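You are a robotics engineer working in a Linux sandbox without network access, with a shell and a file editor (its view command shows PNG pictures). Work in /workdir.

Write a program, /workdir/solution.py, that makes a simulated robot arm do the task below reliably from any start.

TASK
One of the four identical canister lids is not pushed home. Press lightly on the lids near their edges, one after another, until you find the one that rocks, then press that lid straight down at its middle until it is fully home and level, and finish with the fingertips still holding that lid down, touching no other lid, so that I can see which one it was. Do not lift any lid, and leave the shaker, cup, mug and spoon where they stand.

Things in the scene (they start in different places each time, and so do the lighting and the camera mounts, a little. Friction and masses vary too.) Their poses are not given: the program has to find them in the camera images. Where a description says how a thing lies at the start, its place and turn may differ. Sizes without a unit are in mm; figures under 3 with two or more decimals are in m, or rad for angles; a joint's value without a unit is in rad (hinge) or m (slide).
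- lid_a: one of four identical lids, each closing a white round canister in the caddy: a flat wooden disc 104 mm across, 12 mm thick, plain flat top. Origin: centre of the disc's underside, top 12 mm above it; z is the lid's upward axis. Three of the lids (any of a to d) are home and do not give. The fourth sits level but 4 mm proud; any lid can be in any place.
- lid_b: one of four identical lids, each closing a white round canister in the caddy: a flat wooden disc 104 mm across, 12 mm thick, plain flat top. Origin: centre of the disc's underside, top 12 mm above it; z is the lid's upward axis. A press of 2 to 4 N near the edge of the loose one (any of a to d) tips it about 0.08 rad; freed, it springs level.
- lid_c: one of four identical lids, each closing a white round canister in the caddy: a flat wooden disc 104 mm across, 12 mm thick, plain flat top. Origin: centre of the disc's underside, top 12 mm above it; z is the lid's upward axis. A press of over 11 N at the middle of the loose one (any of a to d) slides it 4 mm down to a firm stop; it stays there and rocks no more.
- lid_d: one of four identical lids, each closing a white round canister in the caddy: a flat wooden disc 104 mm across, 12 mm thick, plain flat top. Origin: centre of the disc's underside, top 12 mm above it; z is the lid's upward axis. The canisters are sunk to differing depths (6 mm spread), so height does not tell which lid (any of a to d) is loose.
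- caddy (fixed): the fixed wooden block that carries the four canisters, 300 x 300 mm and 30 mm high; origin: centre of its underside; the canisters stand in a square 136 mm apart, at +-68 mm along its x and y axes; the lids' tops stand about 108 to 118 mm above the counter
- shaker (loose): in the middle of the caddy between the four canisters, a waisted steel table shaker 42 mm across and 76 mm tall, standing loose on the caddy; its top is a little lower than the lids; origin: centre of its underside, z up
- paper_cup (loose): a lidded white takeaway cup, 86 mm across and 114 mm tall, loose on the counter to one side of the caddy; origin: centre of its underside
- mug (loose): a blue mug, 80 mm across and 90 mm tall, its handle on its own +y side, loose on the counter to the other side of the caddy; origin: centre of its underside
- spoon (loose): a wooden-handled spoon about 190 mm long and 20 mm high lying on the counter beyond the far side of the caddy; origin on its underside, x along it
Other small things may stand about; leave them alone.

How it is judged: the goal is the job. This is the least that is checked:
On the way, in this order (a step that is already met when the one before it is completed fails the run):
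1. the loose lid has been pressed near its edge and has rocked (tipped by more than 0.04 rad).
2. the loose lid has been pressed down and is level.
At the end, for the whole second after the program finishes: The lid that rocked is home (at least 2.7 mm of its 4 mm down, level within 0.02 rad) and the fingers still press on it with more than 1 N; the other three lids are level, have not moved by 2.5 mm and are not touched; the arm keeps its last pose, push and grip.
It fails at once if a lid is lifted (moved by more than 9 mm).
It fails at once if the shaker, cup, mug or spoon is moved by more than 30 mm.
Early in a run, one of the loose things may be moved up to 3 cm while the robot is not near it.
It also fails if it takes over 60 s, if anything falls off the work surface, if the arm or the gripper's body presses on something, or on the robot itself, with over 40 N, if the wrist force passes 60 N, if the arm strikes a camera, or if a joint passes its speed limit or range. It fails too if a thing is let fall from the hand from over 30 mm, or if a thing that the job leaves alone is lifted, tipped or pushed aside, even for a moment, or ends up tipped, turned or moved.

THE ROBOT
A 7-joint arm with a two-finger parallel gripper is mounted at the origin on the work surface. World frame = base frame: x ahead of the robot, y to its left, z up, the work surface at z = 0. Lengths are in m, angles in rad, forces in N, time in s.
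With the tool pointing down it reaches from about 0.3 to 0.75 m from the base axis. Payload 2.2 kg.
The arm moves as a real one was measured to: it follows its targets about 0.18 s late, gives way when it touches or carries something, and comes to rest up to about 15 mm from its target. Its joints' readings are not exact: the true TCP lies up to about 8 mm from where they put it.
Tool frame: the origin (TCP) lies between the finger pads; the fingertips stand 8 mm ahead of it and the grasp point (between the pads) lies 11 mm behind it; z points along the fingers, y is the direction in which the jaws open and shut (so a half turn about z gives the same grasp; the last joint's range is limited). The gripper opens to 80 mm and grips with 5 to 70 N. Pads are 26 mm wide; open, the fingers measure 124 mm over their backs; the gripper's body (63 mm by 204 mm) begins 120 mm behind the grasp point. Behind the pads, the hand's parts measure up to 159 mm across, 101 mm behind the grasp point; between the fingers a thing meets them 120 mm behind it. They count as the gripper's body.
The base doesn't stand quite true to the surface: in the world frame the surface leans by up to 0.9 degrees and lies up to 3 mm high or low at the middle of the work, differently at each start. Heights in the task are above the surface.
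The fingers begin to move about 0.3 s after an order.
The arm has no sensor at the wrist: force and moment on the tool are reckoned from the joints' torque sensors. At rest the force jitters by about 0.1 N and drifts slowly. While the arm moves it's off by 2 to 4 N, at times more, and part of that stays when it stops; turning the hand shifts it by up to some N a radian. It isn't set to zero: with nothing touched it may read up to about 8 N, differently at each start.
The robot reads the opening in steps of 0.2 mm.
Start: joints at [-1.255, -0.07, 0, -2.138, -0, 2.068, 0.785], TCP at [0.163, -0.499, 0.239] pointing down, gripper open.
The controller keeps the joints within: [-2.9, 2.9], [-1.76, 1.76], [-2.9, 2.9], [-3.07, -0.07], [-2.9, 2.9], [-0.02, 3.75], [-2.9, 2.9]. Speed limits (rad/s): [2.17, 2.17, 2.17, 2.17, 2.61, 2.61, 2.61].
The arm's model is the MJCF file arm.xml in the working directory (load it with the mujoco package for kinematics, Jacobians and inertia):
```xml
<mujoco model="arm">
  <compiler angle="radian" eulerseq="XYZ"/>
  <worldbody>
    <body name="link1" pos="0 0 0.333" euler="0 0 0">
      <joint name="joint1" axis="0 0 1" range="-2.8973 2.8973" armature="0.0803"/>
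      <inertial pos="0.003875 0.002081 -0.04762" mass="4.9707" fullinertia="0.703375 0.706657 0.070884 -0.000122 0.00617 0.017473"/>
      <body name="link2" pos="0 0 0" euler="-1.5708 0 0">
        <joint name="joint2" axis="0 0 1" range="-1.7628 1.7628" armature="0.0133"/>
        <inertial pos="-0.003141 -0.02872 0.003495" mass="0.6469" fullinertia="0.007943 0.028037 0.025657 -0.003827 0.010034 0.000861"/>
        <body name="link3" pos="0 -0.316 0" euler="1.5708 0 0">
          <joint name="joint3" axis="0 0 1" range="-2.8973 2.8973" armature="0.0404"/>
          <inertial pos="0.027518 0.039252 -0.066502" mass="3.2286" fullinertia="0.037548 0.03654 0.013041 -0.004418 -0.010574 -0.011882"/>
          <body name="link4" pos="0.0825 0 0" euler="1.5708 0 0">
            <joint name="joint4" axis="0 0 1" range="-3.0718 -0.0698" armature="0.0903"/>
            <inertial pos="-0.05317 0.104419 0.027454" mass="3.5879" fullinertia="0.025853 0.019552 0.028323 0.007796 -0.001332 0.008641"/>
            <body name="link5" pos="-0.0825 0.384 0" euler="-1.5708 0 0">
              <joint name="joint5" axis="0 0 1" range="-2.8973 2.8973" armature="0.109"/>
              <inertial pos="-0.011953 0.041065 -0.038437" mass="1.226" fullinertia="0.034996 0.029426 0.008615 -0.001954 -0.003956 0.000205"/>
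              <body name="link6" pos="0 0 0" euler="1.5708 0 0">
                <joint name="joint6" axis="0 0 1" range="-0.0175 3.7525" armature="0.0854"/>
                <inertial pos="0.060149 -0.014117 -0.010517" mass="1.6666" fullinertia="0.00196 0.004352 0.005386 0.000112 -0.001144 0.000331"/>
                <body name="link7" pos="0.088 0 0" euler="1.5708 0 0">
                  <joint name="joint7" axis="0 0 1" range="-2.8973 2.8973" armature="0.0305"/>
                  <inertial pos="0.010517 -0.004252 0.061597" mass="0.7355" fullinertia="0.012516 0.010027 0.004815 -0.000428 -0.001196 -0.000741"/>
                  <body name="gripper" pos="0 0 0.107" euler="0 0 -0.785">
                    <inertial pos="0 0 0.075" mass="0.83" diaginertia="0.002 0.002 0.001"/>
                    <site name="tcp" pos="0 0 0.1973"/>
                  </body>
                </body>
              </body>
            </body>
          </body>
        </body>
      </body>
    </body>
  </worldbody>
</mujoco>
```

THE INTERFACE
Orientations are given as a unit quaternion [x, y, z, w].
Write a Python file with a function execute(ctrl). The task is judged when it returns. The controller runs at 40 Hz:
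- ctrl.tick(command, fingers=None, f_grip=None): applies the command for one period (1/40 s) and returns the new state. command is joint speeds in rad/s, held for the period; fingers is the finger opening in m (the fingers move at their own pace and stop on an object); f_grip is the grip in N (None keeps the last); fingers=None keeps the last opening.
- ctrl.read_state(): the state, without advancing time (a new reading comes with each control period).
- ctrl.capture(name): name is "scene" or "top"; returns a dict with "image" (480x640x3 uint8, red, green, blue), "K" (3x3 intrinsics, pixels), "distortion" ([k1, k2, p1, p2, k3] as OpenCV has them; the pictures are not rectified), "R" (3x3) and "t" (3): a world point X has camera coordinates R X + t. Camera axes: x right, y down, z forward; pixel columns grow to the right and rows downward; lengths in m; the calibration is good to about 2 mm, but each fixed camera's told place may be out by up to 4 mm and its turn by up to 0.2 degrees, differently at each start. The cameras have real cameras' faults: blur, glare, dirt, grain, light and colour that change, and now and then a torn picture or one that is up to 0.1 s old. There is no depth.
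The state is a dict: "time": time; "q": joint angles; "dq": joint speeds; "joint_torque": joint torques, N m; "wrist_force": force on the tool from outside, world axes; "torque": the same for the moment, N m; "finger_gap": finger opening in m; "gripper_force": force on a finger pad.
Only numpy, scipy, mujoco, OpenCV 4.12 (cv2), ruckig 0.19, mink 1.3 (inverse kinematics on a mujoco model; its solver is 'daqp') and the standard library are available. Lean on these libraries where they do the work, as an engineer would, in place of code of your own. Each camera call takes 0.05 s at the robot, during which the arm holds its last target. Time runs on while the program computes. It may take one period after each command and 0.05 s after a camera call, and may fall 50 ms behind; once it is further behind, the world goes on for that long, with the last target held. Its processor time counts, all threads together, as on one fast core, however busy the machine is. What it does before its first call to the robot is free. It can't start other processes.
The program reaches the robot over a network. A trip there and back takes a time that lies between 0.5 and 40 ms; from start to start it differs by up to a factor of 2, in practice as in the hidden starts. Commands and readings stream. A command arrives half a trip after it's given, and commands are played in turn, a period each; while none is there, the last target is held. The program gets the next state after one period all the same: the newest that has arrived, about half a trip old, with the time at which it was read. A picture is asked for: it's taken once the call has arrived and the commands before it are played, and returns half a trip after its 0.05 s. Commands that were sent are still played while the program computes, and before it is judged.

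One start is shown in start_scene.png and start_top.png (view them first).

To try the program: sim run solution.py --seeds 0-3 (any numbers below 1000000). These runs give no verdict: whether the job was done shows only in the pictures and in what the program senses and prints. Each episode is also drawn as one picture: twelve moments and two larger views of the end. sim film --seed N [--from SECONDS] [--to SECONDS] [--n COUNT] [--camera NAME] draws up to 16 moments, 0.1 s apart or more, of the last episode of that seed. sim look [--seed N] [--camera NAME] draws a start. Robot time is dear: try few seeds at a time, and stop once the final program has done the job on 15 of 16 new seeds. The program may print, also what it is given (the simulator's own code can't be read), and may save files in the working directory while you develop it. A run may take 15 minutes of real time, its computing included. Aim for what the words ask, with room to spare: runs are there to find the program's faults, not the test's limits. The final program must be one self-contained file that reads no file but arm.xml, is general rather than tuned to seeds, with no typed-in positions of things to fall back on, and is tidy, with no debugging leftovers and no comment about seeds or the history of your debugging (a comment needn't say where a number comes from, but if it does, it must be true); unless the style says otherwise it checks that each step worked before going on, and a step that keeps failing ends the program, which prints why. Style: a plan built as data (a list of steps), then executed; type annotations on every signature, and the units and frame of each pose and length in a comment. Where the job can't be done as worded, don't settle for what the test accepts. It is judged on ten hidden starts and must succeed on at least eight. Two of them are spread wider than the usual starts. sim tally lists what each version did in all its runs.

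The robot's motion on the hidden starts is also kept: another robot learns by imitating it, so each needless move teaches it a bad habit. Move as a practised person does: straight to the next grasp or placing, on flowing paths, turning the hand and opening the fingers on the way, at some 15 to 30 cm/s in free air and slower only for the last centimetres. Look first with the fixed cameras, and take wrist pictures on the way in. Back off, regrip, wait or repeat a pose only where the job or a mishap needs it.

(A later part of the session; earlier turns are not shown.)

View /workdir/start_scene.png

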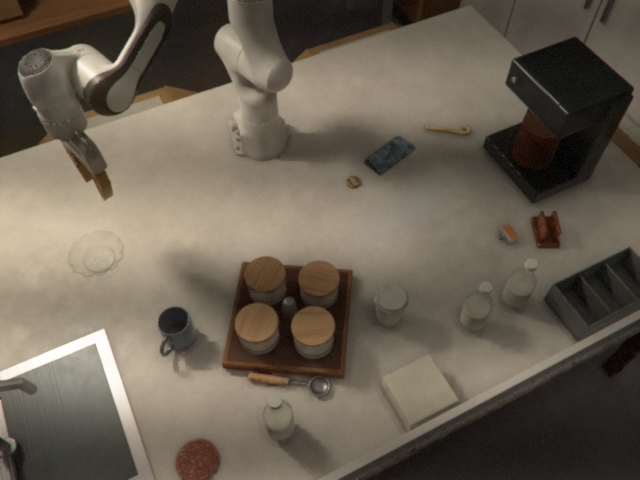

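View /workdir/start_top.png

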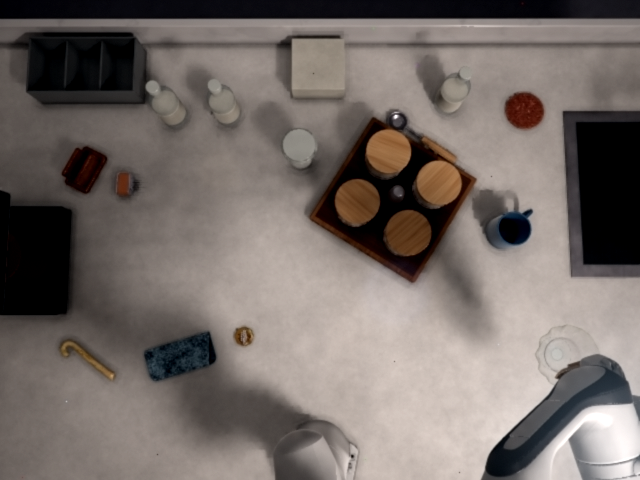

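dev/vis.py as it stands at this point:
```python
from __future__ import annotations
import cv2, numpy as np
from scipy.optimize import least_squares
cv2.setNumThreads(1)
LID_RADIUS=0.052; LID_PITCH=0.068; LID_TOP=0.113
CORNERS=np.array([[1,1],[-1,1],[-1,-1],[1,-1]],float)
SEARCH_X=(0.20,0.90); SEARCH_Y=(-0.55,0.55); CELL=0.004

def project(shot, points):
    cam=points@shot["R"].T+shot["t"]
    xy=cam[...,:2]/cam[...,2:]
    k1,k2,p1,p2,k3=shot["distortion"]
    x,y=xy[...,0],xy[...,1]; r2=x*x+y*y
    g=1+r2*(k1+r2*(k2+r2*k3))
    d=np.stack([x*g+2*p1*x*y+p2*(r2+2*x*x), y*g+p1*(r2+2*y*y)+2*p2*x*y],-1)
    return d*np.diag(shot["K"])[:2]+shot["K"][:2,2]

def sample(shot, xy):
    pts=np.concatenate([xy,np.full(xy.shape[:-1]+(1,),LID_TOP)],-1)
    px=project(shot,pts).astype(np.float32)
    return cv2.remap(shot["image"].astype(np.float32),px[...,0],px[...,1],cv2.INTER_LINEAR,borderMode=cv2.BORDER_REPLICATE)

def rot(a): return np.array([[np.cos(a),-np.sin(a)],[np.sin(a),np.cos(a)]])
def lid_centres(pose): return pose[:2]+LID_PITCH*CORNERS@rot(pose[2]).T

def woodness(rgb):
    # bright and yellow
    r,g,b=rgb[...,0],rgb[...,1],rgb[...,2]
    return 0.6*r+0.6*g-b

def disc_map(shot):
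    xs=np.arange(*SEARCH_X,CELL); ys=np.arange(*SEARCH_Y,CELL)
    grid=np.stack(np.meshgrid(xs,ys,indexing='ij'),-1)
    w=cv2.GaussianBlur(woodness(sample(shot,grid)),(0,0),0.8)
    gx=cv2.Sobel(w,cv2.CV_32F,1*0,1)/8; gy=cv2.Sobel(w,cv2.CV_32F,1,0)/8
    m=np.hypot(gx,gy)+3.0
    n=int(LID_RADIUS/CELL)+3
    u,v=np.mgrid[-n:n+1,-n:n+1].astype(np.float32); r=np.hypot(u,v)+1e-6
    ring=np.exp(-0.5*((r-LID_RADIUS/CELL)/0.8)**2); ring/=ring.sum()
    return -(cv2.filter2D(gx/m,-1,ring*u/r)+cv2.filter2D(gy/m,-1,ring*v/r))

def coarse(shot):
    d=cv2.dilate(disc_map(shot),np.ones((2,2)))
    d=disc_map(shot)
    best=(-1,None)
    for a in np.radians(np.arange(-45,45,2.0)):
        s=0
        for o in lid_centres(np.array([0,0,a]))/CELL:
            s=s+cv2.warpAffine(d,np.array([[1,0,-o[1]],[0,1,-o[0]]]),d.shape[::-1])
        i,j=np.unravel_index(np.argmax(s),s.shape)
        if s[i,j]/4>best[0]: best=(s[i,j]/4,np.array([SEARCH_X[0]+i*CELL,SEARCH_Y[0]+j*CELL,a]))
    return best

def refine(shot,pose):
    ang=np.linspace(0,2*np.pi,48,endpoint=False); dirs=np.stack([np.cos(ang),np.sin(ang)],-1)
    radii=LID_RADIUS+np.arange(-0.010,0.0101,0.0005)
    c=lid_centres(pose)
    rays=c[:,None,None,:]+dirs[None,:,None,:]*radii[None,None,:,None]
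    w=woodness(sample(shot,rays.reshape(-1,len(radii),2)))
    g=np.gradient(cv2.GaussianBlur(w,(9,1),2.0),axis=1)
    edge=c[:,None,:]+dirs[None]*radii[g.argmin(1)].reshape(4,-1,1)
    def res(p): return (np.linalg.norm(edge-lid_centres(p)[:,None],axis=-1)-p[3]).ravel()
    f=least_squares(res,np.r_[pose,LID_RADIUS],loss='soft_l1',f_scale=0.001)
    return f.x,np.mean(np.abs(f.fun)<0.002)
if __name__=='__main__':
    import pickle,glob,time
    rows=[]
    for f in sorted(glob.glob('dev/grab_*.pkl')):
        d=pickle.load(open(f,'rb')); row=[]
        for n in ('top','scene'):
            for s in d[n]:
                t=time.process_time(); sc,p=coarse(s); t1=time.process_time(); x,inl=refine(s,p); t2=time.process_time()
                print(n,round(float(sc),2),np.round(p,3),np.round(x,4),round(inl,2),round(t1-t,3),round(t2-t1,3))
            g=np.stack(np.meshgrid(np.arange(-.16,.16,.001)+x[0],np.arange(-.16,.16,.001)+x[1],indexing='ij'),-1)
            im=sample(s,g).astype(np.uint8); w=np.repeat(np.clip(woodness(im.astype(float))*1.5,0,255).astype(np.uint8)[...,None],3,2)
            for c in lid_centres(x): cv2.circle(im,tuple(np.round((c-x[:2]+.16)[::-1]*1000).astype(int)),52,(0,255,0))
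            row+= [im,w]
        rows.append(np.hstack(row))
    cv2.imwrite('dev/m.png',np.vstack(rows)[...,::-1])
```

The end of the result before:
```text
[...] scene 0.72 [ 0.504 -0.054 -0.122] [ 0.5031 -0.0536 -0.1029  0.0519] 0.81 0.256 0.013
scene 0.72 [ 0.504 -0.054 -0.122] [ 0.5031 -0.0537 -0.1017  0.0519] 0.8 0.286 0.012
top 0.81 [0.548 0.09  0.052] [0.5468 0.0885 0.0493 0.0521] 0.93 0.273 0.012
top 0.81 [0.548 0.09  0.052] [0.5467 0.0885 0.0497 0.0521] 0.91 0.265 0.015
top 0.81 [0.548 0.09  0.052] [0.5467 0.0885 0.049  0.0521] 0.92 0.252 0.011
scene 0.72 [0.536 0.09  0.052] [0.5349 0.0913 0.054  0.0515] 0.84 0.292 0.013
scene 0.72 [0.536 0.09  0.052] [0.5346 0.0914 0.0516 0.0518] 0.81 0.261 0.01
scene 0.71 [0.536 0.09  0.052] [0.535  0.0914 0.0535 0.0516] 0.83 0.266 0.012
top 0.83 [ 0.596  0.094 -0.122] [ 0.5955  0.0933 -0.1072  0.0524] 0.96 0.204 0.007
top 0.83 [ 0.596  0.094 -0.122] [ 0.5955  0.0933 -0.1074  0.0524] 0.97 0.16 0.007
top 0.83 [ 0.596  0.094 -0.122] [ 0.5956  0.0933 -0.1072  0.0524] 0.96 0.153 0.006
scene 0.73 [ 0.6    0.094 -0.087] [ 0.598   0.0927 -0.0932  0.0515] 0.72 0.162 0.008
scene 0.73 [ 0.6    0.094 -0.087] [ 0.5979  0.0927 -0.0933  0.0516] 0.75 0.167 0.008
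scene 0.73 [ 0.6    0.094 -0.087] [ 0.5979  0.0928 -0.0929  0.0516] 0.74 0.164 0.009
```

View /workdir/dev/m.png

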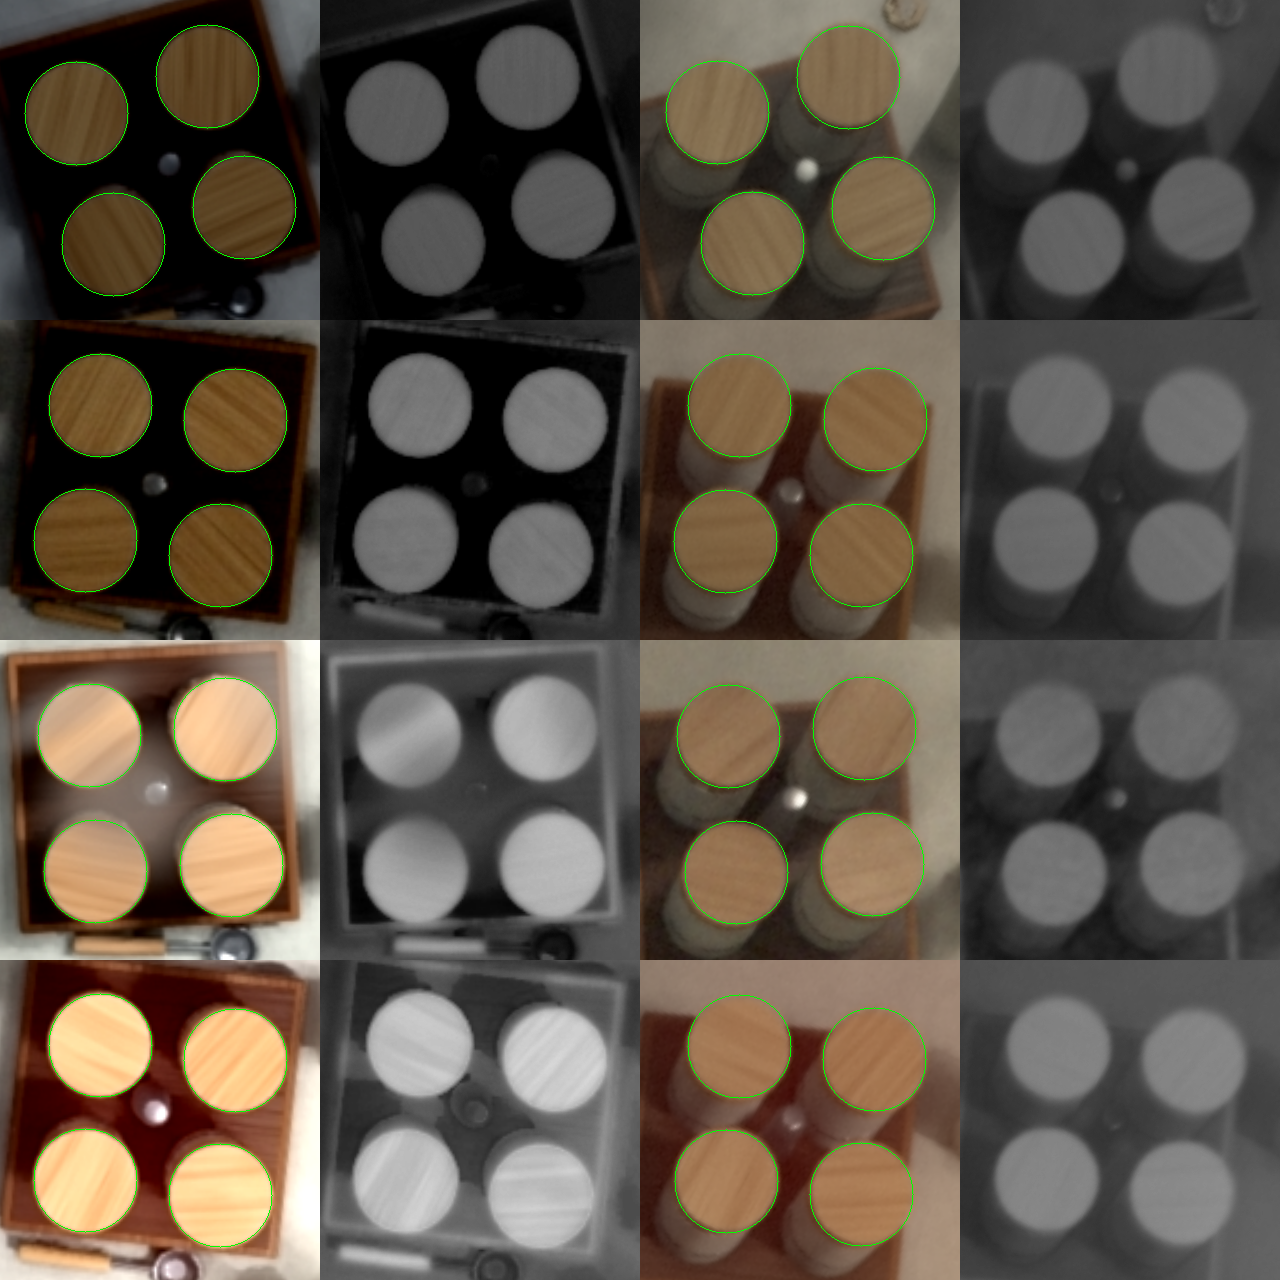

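```bash
cd /workdir; python3 - <<'E'
v=open('dev/vis.py').read().split("if __name__")[0]
open('dev/exp1.py','w').write(v+'''
import mujoco, pickle, time
from scipy.spatial.transform import Rotation as Rot
DT=1/40
M=mujoco.MjModel.from_xml_path('arm.xml'); D=mujoco.MjData(M)
def fk(q):
    D.qpos[:]=q; mujoco.mj_kinematics(M,D); mujoco.mj_comPos(M,D)
    J=np.zeros((6,7)); mujoco.mj_jacSite(M,D,J[:3],J[3:],0)
    return D.site_xpos[0].copy(),D.site_xmat[0].reshape(3,3).copy(),J
def down(y): return Rot.from_euler('z',y).as_matrix()@np.diag([1,-1,-1.])
class A:
    def __init__(s,c):
        s.c=c; s.s=c.read_state(); s.q=s.s['q'].copy(); s.log=[]; s.p,R,_=fk(s.q); s.yaw=np.arctan2(R[1,0],R[0,0]); s.tag=''
    def step(s,p,yaw,f=None):
        q=s.q.copy()
        for i in range(2):
            x,R,J=fk(q); e=np.r_[p-x,Rot.from_matrix(down(yaw)@R.T).as_rotvec()]
            Ji=np.linalg.pinv(J); n=np.zeros(7); n[2]=-0.05*q[2]
            q+=Ji@e+(np.eye(7)-Ji@J)@n
        s.s=s.c.tick((q-s.q)/DT,fingers=f); s.q=q; s.p=np.array(p); s.yaw=yaw
        s.x,R,_=fk(s.s['q'])
        s.log.append(dict(s.s,qc=q,p=s.p.copy(),x=s.x,R=R,tag=s.tag))
    def move(s,p,yaw,T,f=None):
        p0,y0=s.p.copy(),s.yaw; n=int(T/DT)
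        for i in range(1,n+1):
            u=i/n; u=u**3*(10-15*u+6*u*u); s.step(p0+(p-p0)*u,y0+(yaw-y0)*u,f)
def execute(ctrl):
    a=A(ctrl); P=[]; shots=[]
    for n in ('top','scene'):
        s=ctrl.capture(n); P.append(refine(s,coarse(s)[1])[0]); shots.append(s)
    pose=(P[0]+P[1])[:3]/2; print(P,a.yaw)
    C=lid_centres(pose); yaw=pose[2]
    ey=rot(pose[2])[:,1]
    for k,i in enumerate([2,1,0,3]):
        xy=C[i]-CORNERS[i,1]*ey*0.040
        a.tag='move%d'%k
        a.move(np.r_[xy,0.150],yaw,3 if k==0 else 1.2,0.0)
        a.move(a.p,yaw,0.6)
        print('err',a.x-a.p)
        a.tag='down%d'%k
        v=[0.010,0.015,0.020,0.010][k]
        F=[]
        for j in range(400):
            a.step(a.p-[0,0,v*DT],yaw); F.append(a.s['wrist_force'][2])
            if j>20 and F[-1]-np.mean(F[15:20])>7: break
            if a.x[2]<0.095: break
        a.tag='hold%d'%k
        a.move(a.p,yaw,0.6)
        shots+=[ctrl.capture('top'),ctrl.capture('scene')]
        a.tag='up%d'%k
        a.move(np.r_[xy,0.150],yaw,1.0)
    pickle.dump((a.log,shots,pose),open('dev/exp_%d.pkl'%(time.time()*1000),'wb'))
''')
E
sim run dev/exp1.py --seeds 0-1; ls pics
cat > dev/plot.py <<'E'
import matplotlib
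E
python3 dev/plot.py
```

```text
seed 0: ran (29.71 s)
  peaks (forces smoothed over 0.04 s; joint_speed as a share of its limit): {'wrist_N': 9.07, 'joint_speed': 0.38}
  printed:
    [array([0.54676054, 0.08852197, 0.0492658 , 0.0520863 ]), array([0.53484744, 0.09129676, 0.05349337, 0.05156913])] -1.254930045659206
    err [-0.00657537  0.00091011  0.00055799]
    err [-0.00234956  0.00114672 -0.00177222]
    err [-0.00419309  0.00446375 -0.00034812]
    err [ 0.00602108  0.00432355 -0.00413526]
seed 1: ran (30.33 s, 0.05 s of it while the program computed)
  peaks (forces smoothed over 0.04 s; joint_speed as a share of its limit): {'wrist_N': 9.33, 'joint_speed': 0.35}
  printed:
    [array([0.49642963, 0.03420773, 0.27062297, 0.05211719]), array([0.50392772, 0.02750873, 0.25955261, 0.05135275])] -1.2549897690373688
    err [-0.00626796  0.0026246   0.0007512 ]
    err [ 0.00937015  0.00071708 -0.0029177 ]
    err [-0.00283554  0.00119832 -0.00072028]
    err [-0.00354075  0.00428499  0.00014665]
seed 0 drawn, picture: /workdir/pics/film_6_0.png
seed 1 drawn, picture: /workdir/pics/film_6_1.png
2 run
film_6_0.png
film_6_1.png
look_1.png
look_2.png
Traceback (most recent call last):
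  File "/workdir/dev/plot.py", line 1, in <module>
    import matplotlib
ModuleNotFoundError: No module named 'matplotlib'
```

```bash
cd /workdir; cat > dev/plot.py <<'E'
import cv2,numpy as np
COL=[(200,0,0),(0,140,0),(0,0,220),(0,150,200),(160,0,160),(0,0,0)]
def panel(curves,title='',w=480,h=300):
    im=np.full((h,w,3),255,np.uint8)
    X=np.concatenate([c[0] for c in curves]);Y=np.concatenate([c[1] for c in curves])
    x0,x1,y0,y1=X.min(),X.max()+1e-9,Y.min(),Y.max()+1e-9
    f=lambda x,y:np.stack([40+(np.asarray(x)-x0)/(x1-x0)*(w-50),h-20-(np.asarray(y)-y0)/(y1-y0)*(h-40)],-1).round().astype(np.int32)
    def ticks(a,b):
        s=10**np.floor(np.log10((b-a)/4)); s*=[k for k in (1,2,5,10) if (b-a)/(s*k)<=10][0]
        return np.arange(np.ceil(a/s)*s,b,s)
    for t in ticks(x0,x1):
        p=f([t,t],[y0,y1]);cv2.line(im,tuple(p[0]),tuple(p[1]),(225,)*3);cv2.putText(im,'%g'%round(t,4),(p[0][0]-10,h-5),0,.35,(0,0,0))
    for t in ticks(y0,y1):
        p=f([x0,x1],[t,t]);cv2.line(im,tuple(p[0]),tuple(p[1]),(225,)*3);cv2.putText(im,'%g'%round(t,4),(2,p[0][1]+3),0,.35,(0,0,0))
    for c,k in zip(curves,COL*5): cv2.polylines(im,[f(*c)],False,k,1,cv2.LINE_AA)
    cv2.putText(im,title,(45,13),0,.45,(0,0,0)); return im
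E
cat > dev/p1.py <<'E'
import pickle,glob,sys; sys.path.insert(0,'dev')
from plot import *
rows=[]
for f in sorted(glob.glob('dev/exp_*.pkl')):
    L,shots,pose=pickle.load(open(f,'rb')); r1=[];r2=[]
    for k in range(4):
        l=[s for s in L if s['tag'] in('down%d'%k,'hold%d'%k,'up%d'%k)]
        t=np.array([s['time'] for s in l]);x=np.array([s['x'] for s in l])*1e3;p=np.array([s['p'] for s in l])*1e3;F=np.array([s['wrist_force'] for s in l])
        r1.append(panel([(t,x[:,2]-130),(t,p[:,2]-130),(t,F[:,2]),(t,x[:,0]-p[:,0]),(t,x[:,1]-p[:,1])],'z zc Fz ex ey'))
        r2.append(panel([(x[:,2],F[:,2])],'F v z'))
    rows+=[np.hstack(r1),np.hstack(r2)]
cv2.imwrite('dev/m.png',np.vstack(rows))
E
python3 dev/p1.py
```

View /workdir/dev/m.png

View /workdir/pics/film_6_0.png

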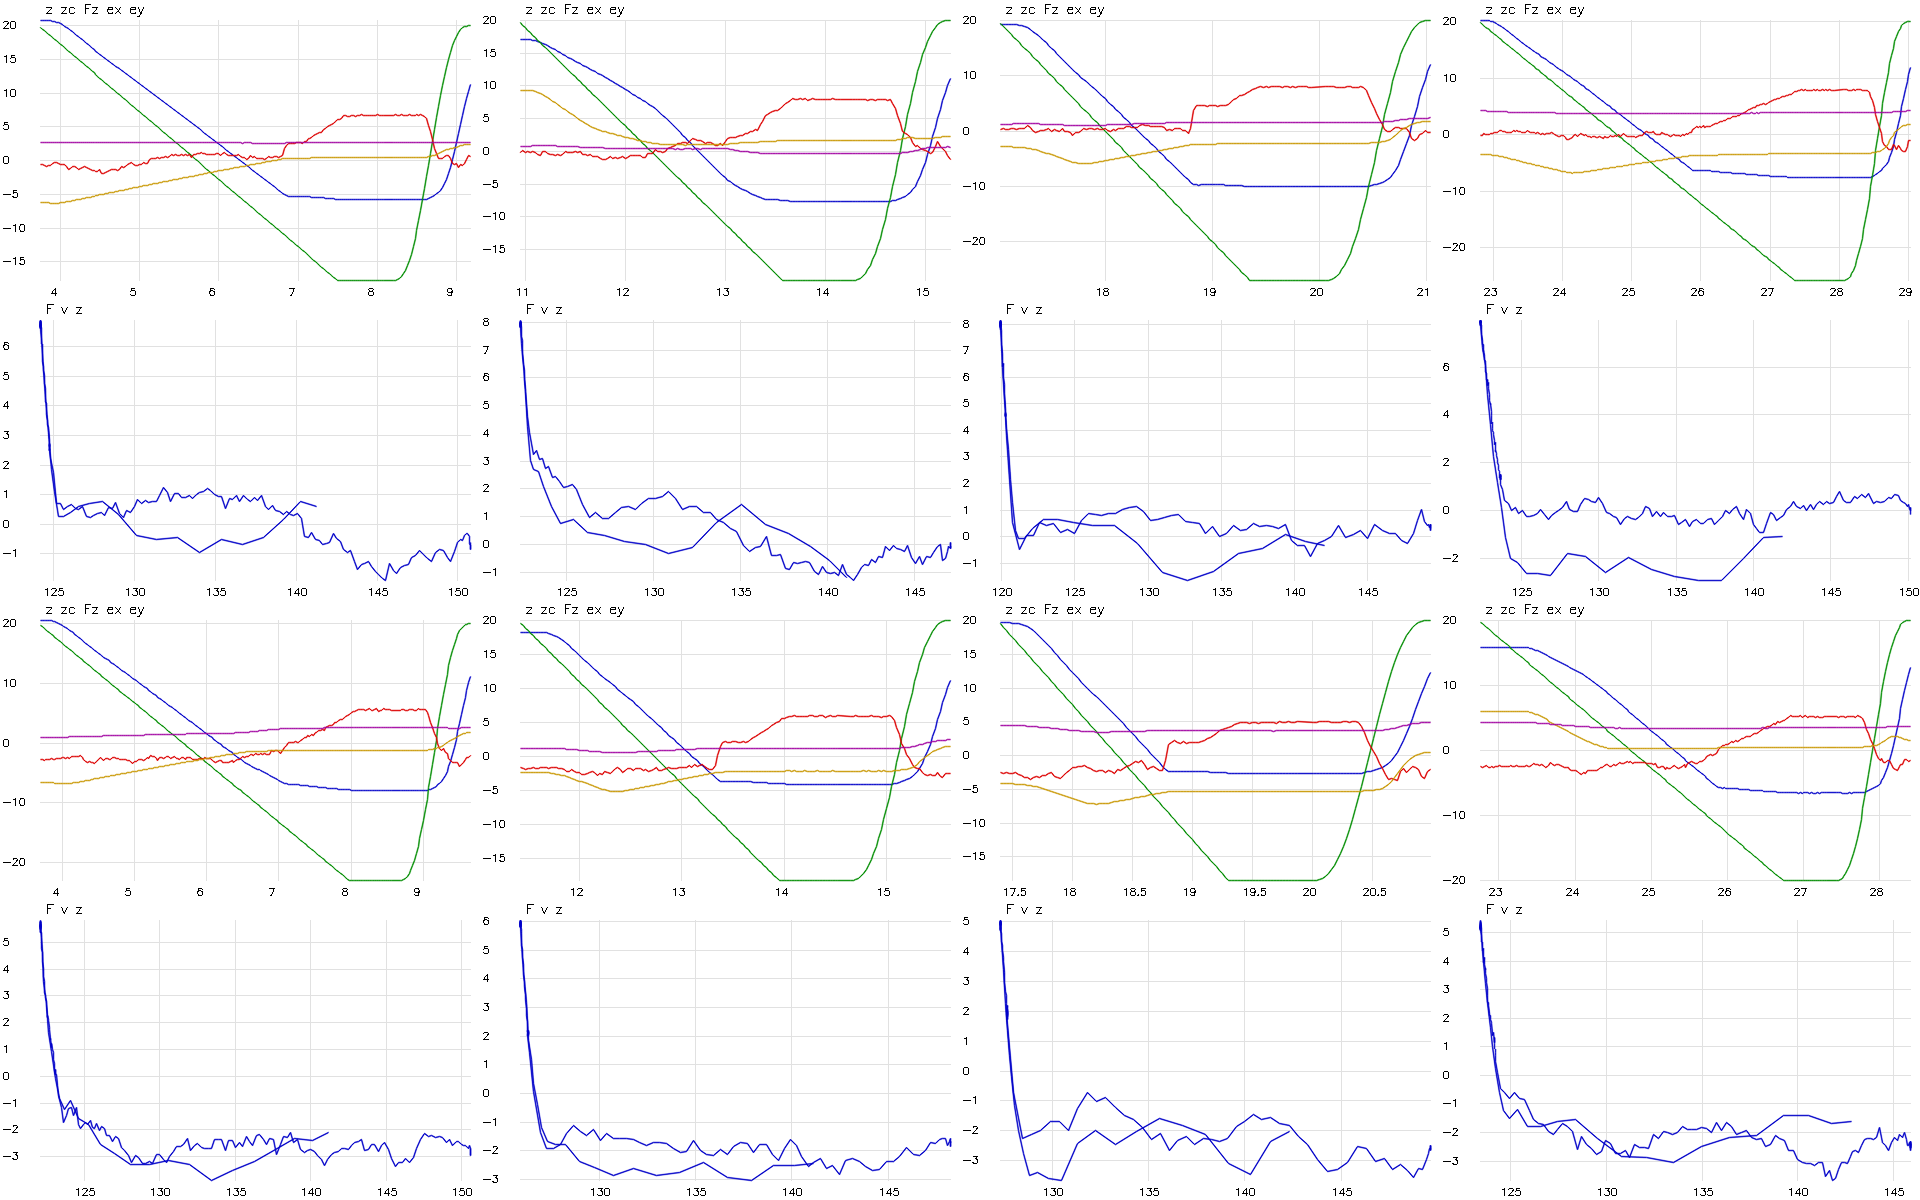

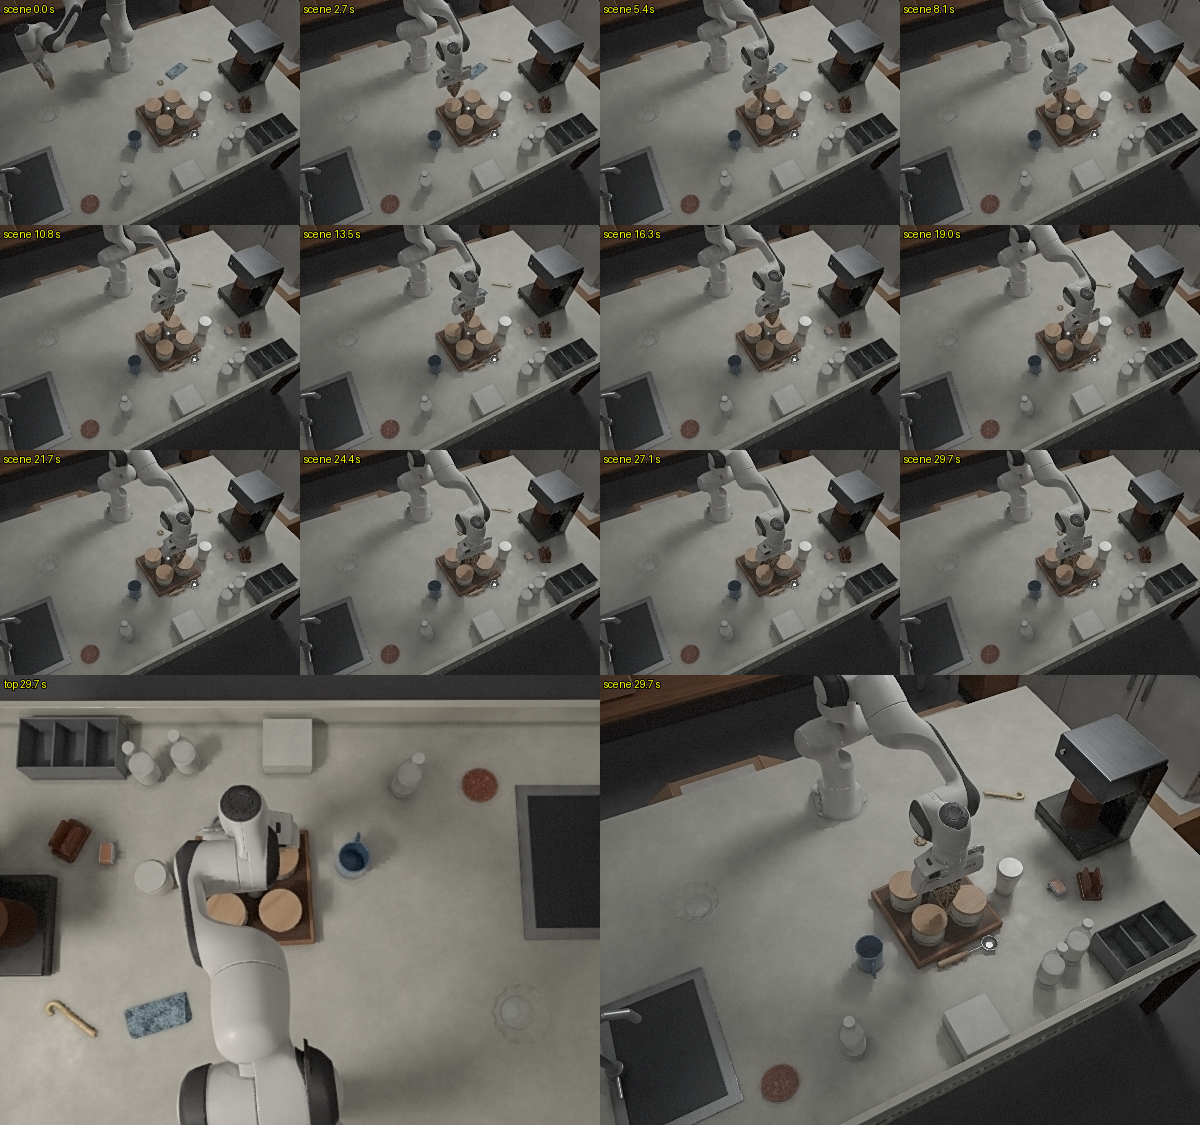

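```bash
cd /workdir; cat > dev/p2.py <<'E'
import pickle,glob,sys; sys.path.insert(0,'dev')
from plot import *
from vis import project
rows=[];crops=[]
for f in sorted(glob.glob('dev/exp_*.pkl')):
    L,shots,pose=pickle.load(open(f,'rb')); r1=[];r2=[];cr=[]
    for k in range(4):
        l=[s for s in L if s['tag'] in('down%d'%k,)]
        t=np.array([s['time'] for s in l]);x=np.array([s['x'] for s in l])*1e3;p=np.array([s['p'] for s in l])*1e3;F=np.array([s['wrist_force'] for s in l])
        e=np.array([s['qc']-s['q'] for s in l])*1e3
        m=x[:,2]<x[-1,2]+12
        z=x[m,2]-x[-1,2]
        r1.append(panel([(z,(x-p)[m,2]),(z,F[m,2]),(z,-np.gradient(x[:,2],t)[m])],'lag F vz v z'))
        r2.append(panel([(t,e[:,j]) for j in (1,3,5,0,4)],'qc-q j2 j4 j6 j1 j5'))
        s=shots[3+2*k]; u,v=project(s,l[-1]['x']-[0,0,.008]); u0,v0=int(u)-40,int(v)-50
        c=cv2.resize(s['image'][v0:v0+80,u0:u0+80,::-1],None,fx=6,fy=6,interpolation=cv2.INTER_CUBIC)
        c=cv2.convertScaleAbs(c,alpha=1.6)
        cv2.circle(c,(int((u-u0+.5)*6),int((v-v0+.5)*6)),3,(0,255,0)); cr.append(c)
    rows+=[np.hstack(r1),np.hstack(r2)];crops.append(np.hstack(cr))
    print(np.unique(np.round(np.diff([s['time'] for s in L]),4),return_counts=True), L[-1]['finger_gap'],L[-1]['gripper_force'])
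cv2.imwrite('dev/m.png',np.vstack(rows));cv2.imwrite('dev/c.png',np.vstack(crops))
E
python3 dev/p2.py
```

View /workdir/dev/m.png

View /workdir/dev/c.png

```text
(array([0.025 , 0.125 , 0.1333]), array([1134,    3,    1])) 0.00038 0.0
(array([0.025 , 0.125 , 0.1333]), array([1111,    3,    1])) 0.00038 0.0
```

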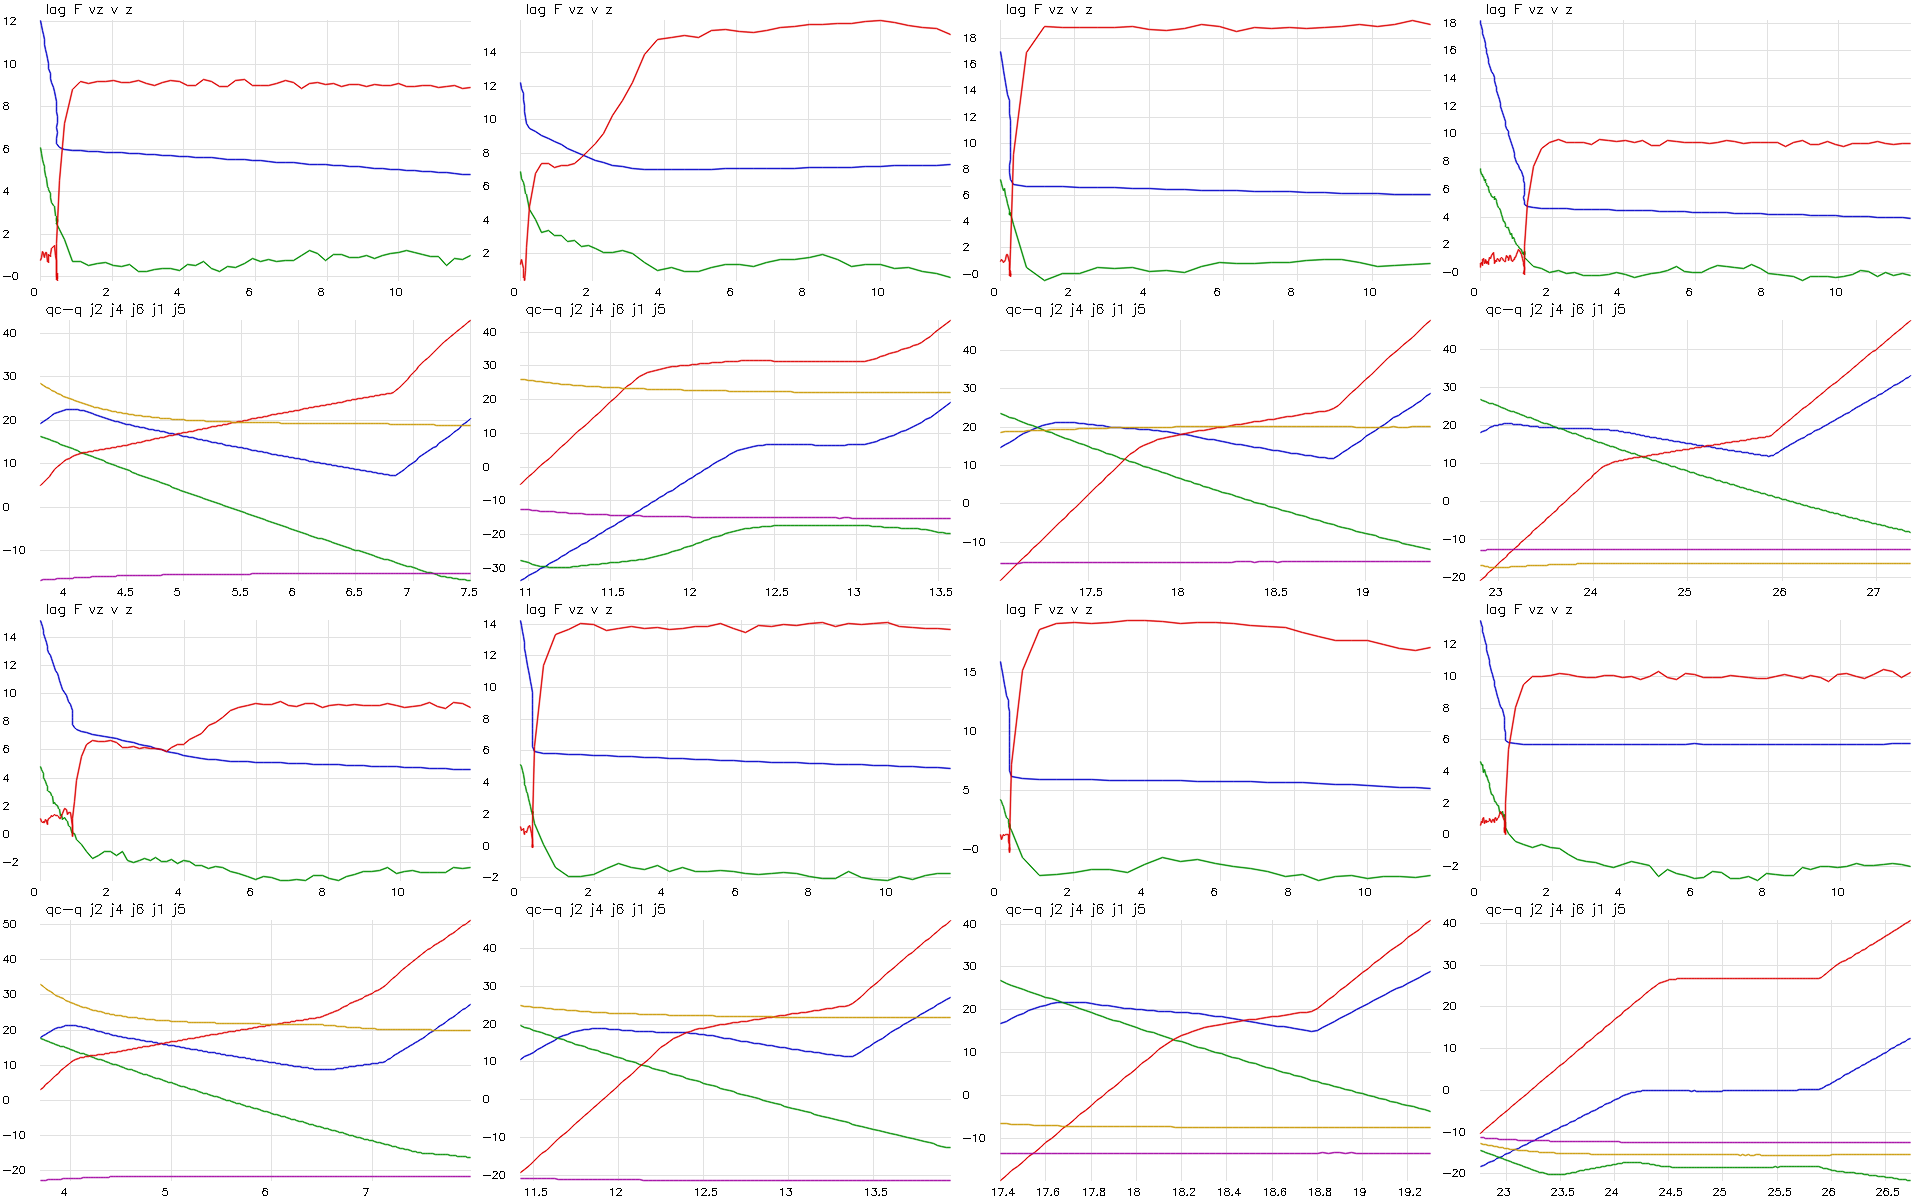

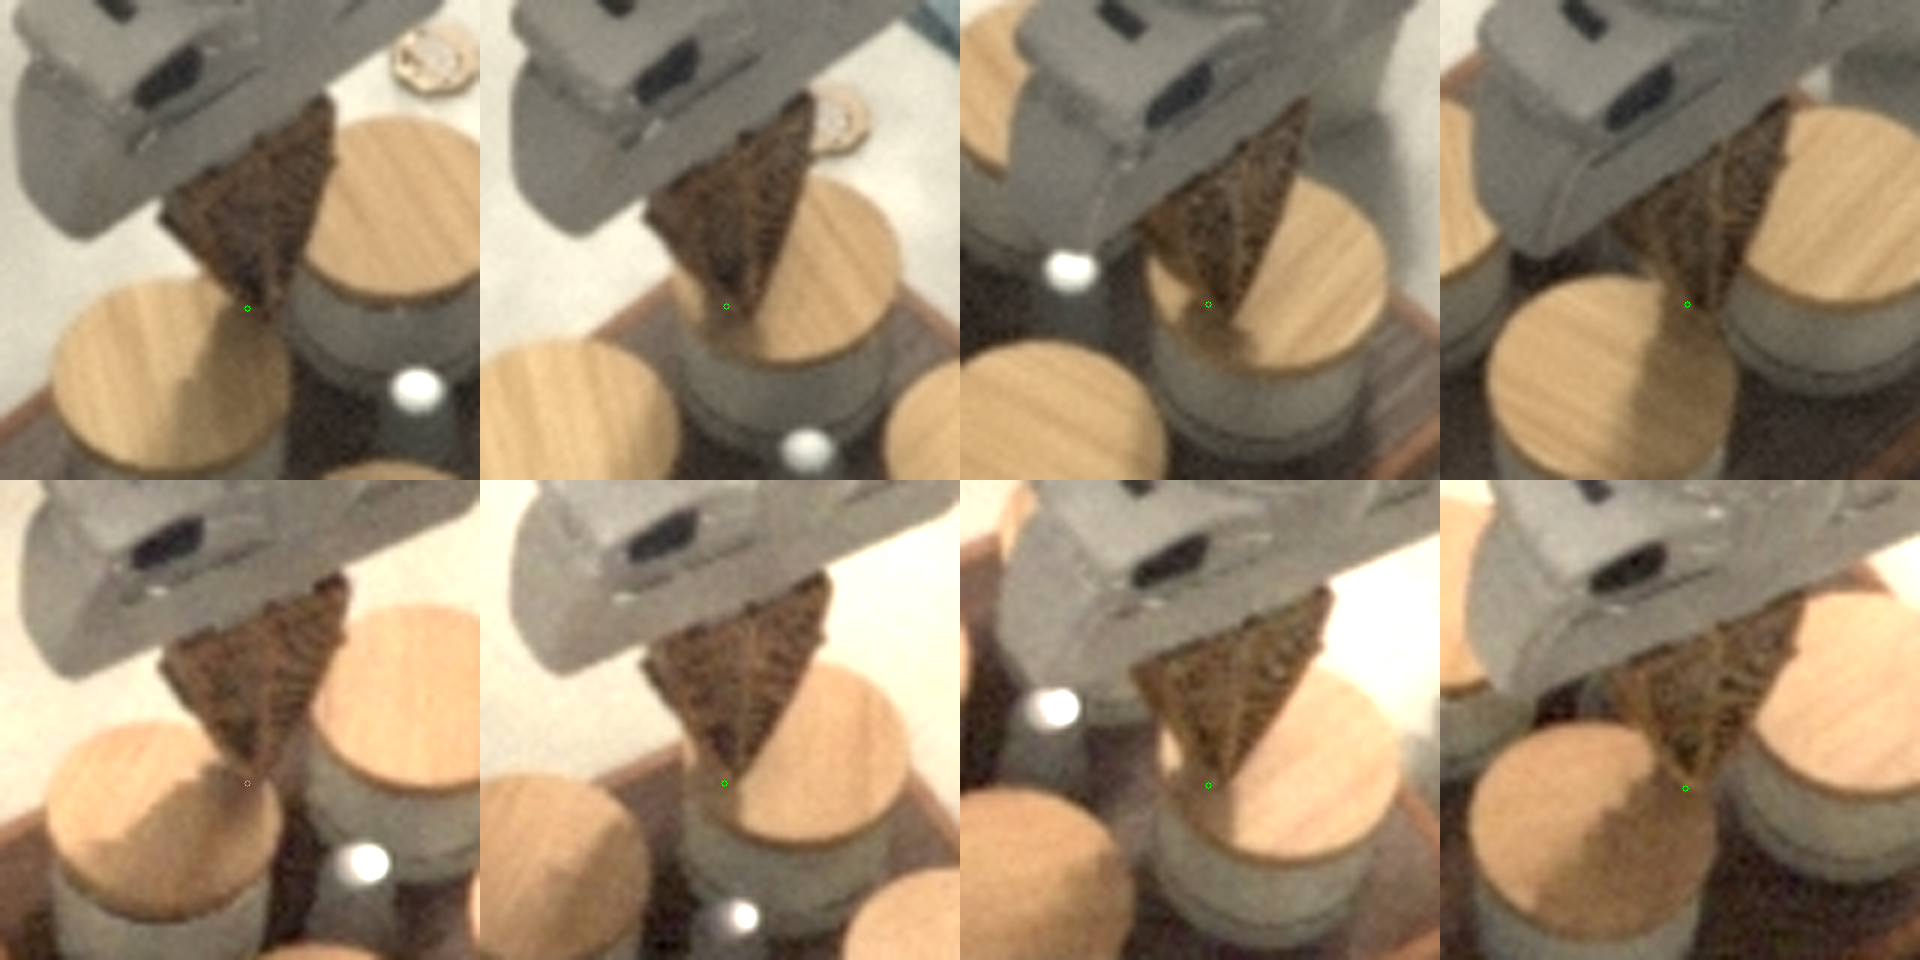

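```bash
cd /workdir; cat > dev/ident.py <<'E'
import pickle,glob,sys; sys.path.insert(0,'dev')
import numpy as np, mujoco
from exp1 import fk,M,D
from plot import *
np.set_printoptions(precision=2,suppress=True,linewidth=160)
for f in sorted(glob.glob('dev/exp_*.pkl')):
  L,shots,pose=pickle.load(open(f,'rb'))
  for delay in (0,1,2,3):
    A=[];b=[]
    dq=np.array([s['dq'] for s in L]); 
    for i,s in enumerate(L):
        if i<5 or s['tag'].startswith('hold') or i>len(L)-3: continue
        x,R,J=fk(s['q']); D.qvel[:]=s['dq']; mujoco.mj_forward(M,D)
        e=L[i-delay]['qc']-s['q']; v=s['dq']
        A.append(np.hstack([np.diag(e),(J[:3].T@J[:3]@e)[:,None],(J[3:].T@J[3:]@e)[:,None],-np.diag(v),-(J[:3].T@J[:3]@v)[:,None],-(J[3:].T@J[3:]@v)[:,None],np.eye(7),np.diag(np.tanh(v/0.005))]))
        b.append(s['joint_torque']-D.qfrc_bias)
    A=np.vstack(A);b=np.concatenate(b);p=np.linalg.lstsq(A,b,rcond=None)[0]
    print(delay,'Kq',p[:7],'Kx',p[7:9],'D',p[9:16],p[16:18],'\n  b',p[18:25],'fr',p[25:],'rms',(A@p-b).reshape(-1,7).std(0))
E
python3 dev/ident.py
```

```text
0 Kq [58.32 40.04 25.95  5.29 17.97 29.11 16.56] Kx [376.41   2.63] D [10.88  7.57  1.67  4.12  2.98  2.9   3.96] [54.84  0.16] 
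  b [-2.48  0.41 -2.43 -0.67 -0.14 -0.28  0.46] fr [ 0.01  0.1   0.33  0.56  0.08 -0.18  0.03] rms [0.72 0.59 0.71 0.62 0.13 0.4  0.11]
1 Kq [56.92 42.94 27.82  8.51 22.95 29.52 16.25] Kx [392.89   2.76] D [9.42 7.7  0.74 4.78 3.21 1.74 3.96] [48.67 -0.08] 
  b [-2.45  0.38 -2.39 -0.66 -0.07 -0.28  0.47] fr [ 0.04  0.11  0.31  0.47  0.08 -0.21  0.03] rms [0.75 0.52 0.72 0.57 0.1  0.4  0.13]
2 Kq [54.84 45.34 29.19 11.12 27.12 29.48 16.35] Kx [398.29   2.27] D [ 7.93  7.57 -0.35  5.17  3.05  0.51  3.96] [40.02 -0.37] 
  b [-2.42  0.35 -2.37 -0.65 -0.02 -0.28  0.47] fr [ 0.07  0.13  0.29  0.41  0.08 -0.22  0.03] rms [0.79 0.47 0.74 0.55 0.08 0.4  0.16]
3 Kq [52.52 46.8  30.01 12.51 30.26 29.08 16.74] Kx [394.93   1.38] D [ 6.47  7.13 -1.49  5.21  2.51 -0.71  3.91] [30.   -0.63] 
  b [-2.4   0.33 -2.35 -0.64  0.01 -0.28  0.47] fr [ 0.11  0.17  0.29  0.4   0.08 -0.22  0.03] rms [0.83 0.45 0.76 0.56 0.07 0.4  0.18]
0 Kq [ 6.07 47.81 91.01 18.28 -6.5  31.87 36.86] Kx [267.34 -21.71] D [ 3.59  8.96 17.85  6.17 -4.59  6.46  6.39] [30.56 -2.64] 
  b [ 0.72 -2.    0.78  3.58 -0.56  1.84  0.08] fr [ 0.18 -0.25 -0.16  0.3  -0.04  0.08 -0.  ] rms [0.46 0.52 0.44 0.66 0.2  0.42 0.12]
1 Kq [ 9.24 51.48 89.2  23.9  -2.55 31.68 34.3 ] Kx [282.24 -18.2 ] D [ 3.88  9.26 15.22  6.96 -3.59  5.3   5.25] [26.97 -1.68] 
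  b [ 0.7  -2.02  0.77  3.59 -0.45  1.85  0.11] fr [ 0.18 -0.22 -0.17  0.21 -0.04  0.04 -0.01] rms [0.46 0.47 0.44 0.63 0.17 0.41 0.09]
2 Kq [12.26 54.01 86.85 27.92  0.94 31.15 31.69] Kx [291.41 -14.7 ] D [ 4.03  9.15 12.56  7.13 -2.83  4.12  4.18] [21.74 -0.89] 
  b [ 0.67 -2.04  0.75  3.6  -0.35  1.85  0.15] fr [ 0.19 -0.18 -0.18  0.15 -0.04  0.   -0.01] rms [0.47 0.45 0.46 0.62 0.15 0.41 0.08]
3 Kq [14.73 54.71 84.33 29.05  3.72 30.45 29.36] Kx [295.81 -11.61] D [ 3.98  8.52  9.98  6.55 -2.36  2.99  3.22] [15.44 -0.3 ] 
  b [ 0.63 -2.05  0.72  3.6  -0.26  1.85  0.18] fr [ 0.21 -0.11 -0.18  0.15 -0.03 -0.02 -0.  ] rms [0.48 0.47 0.48 0.64 0.14 0.41 0.07]
```

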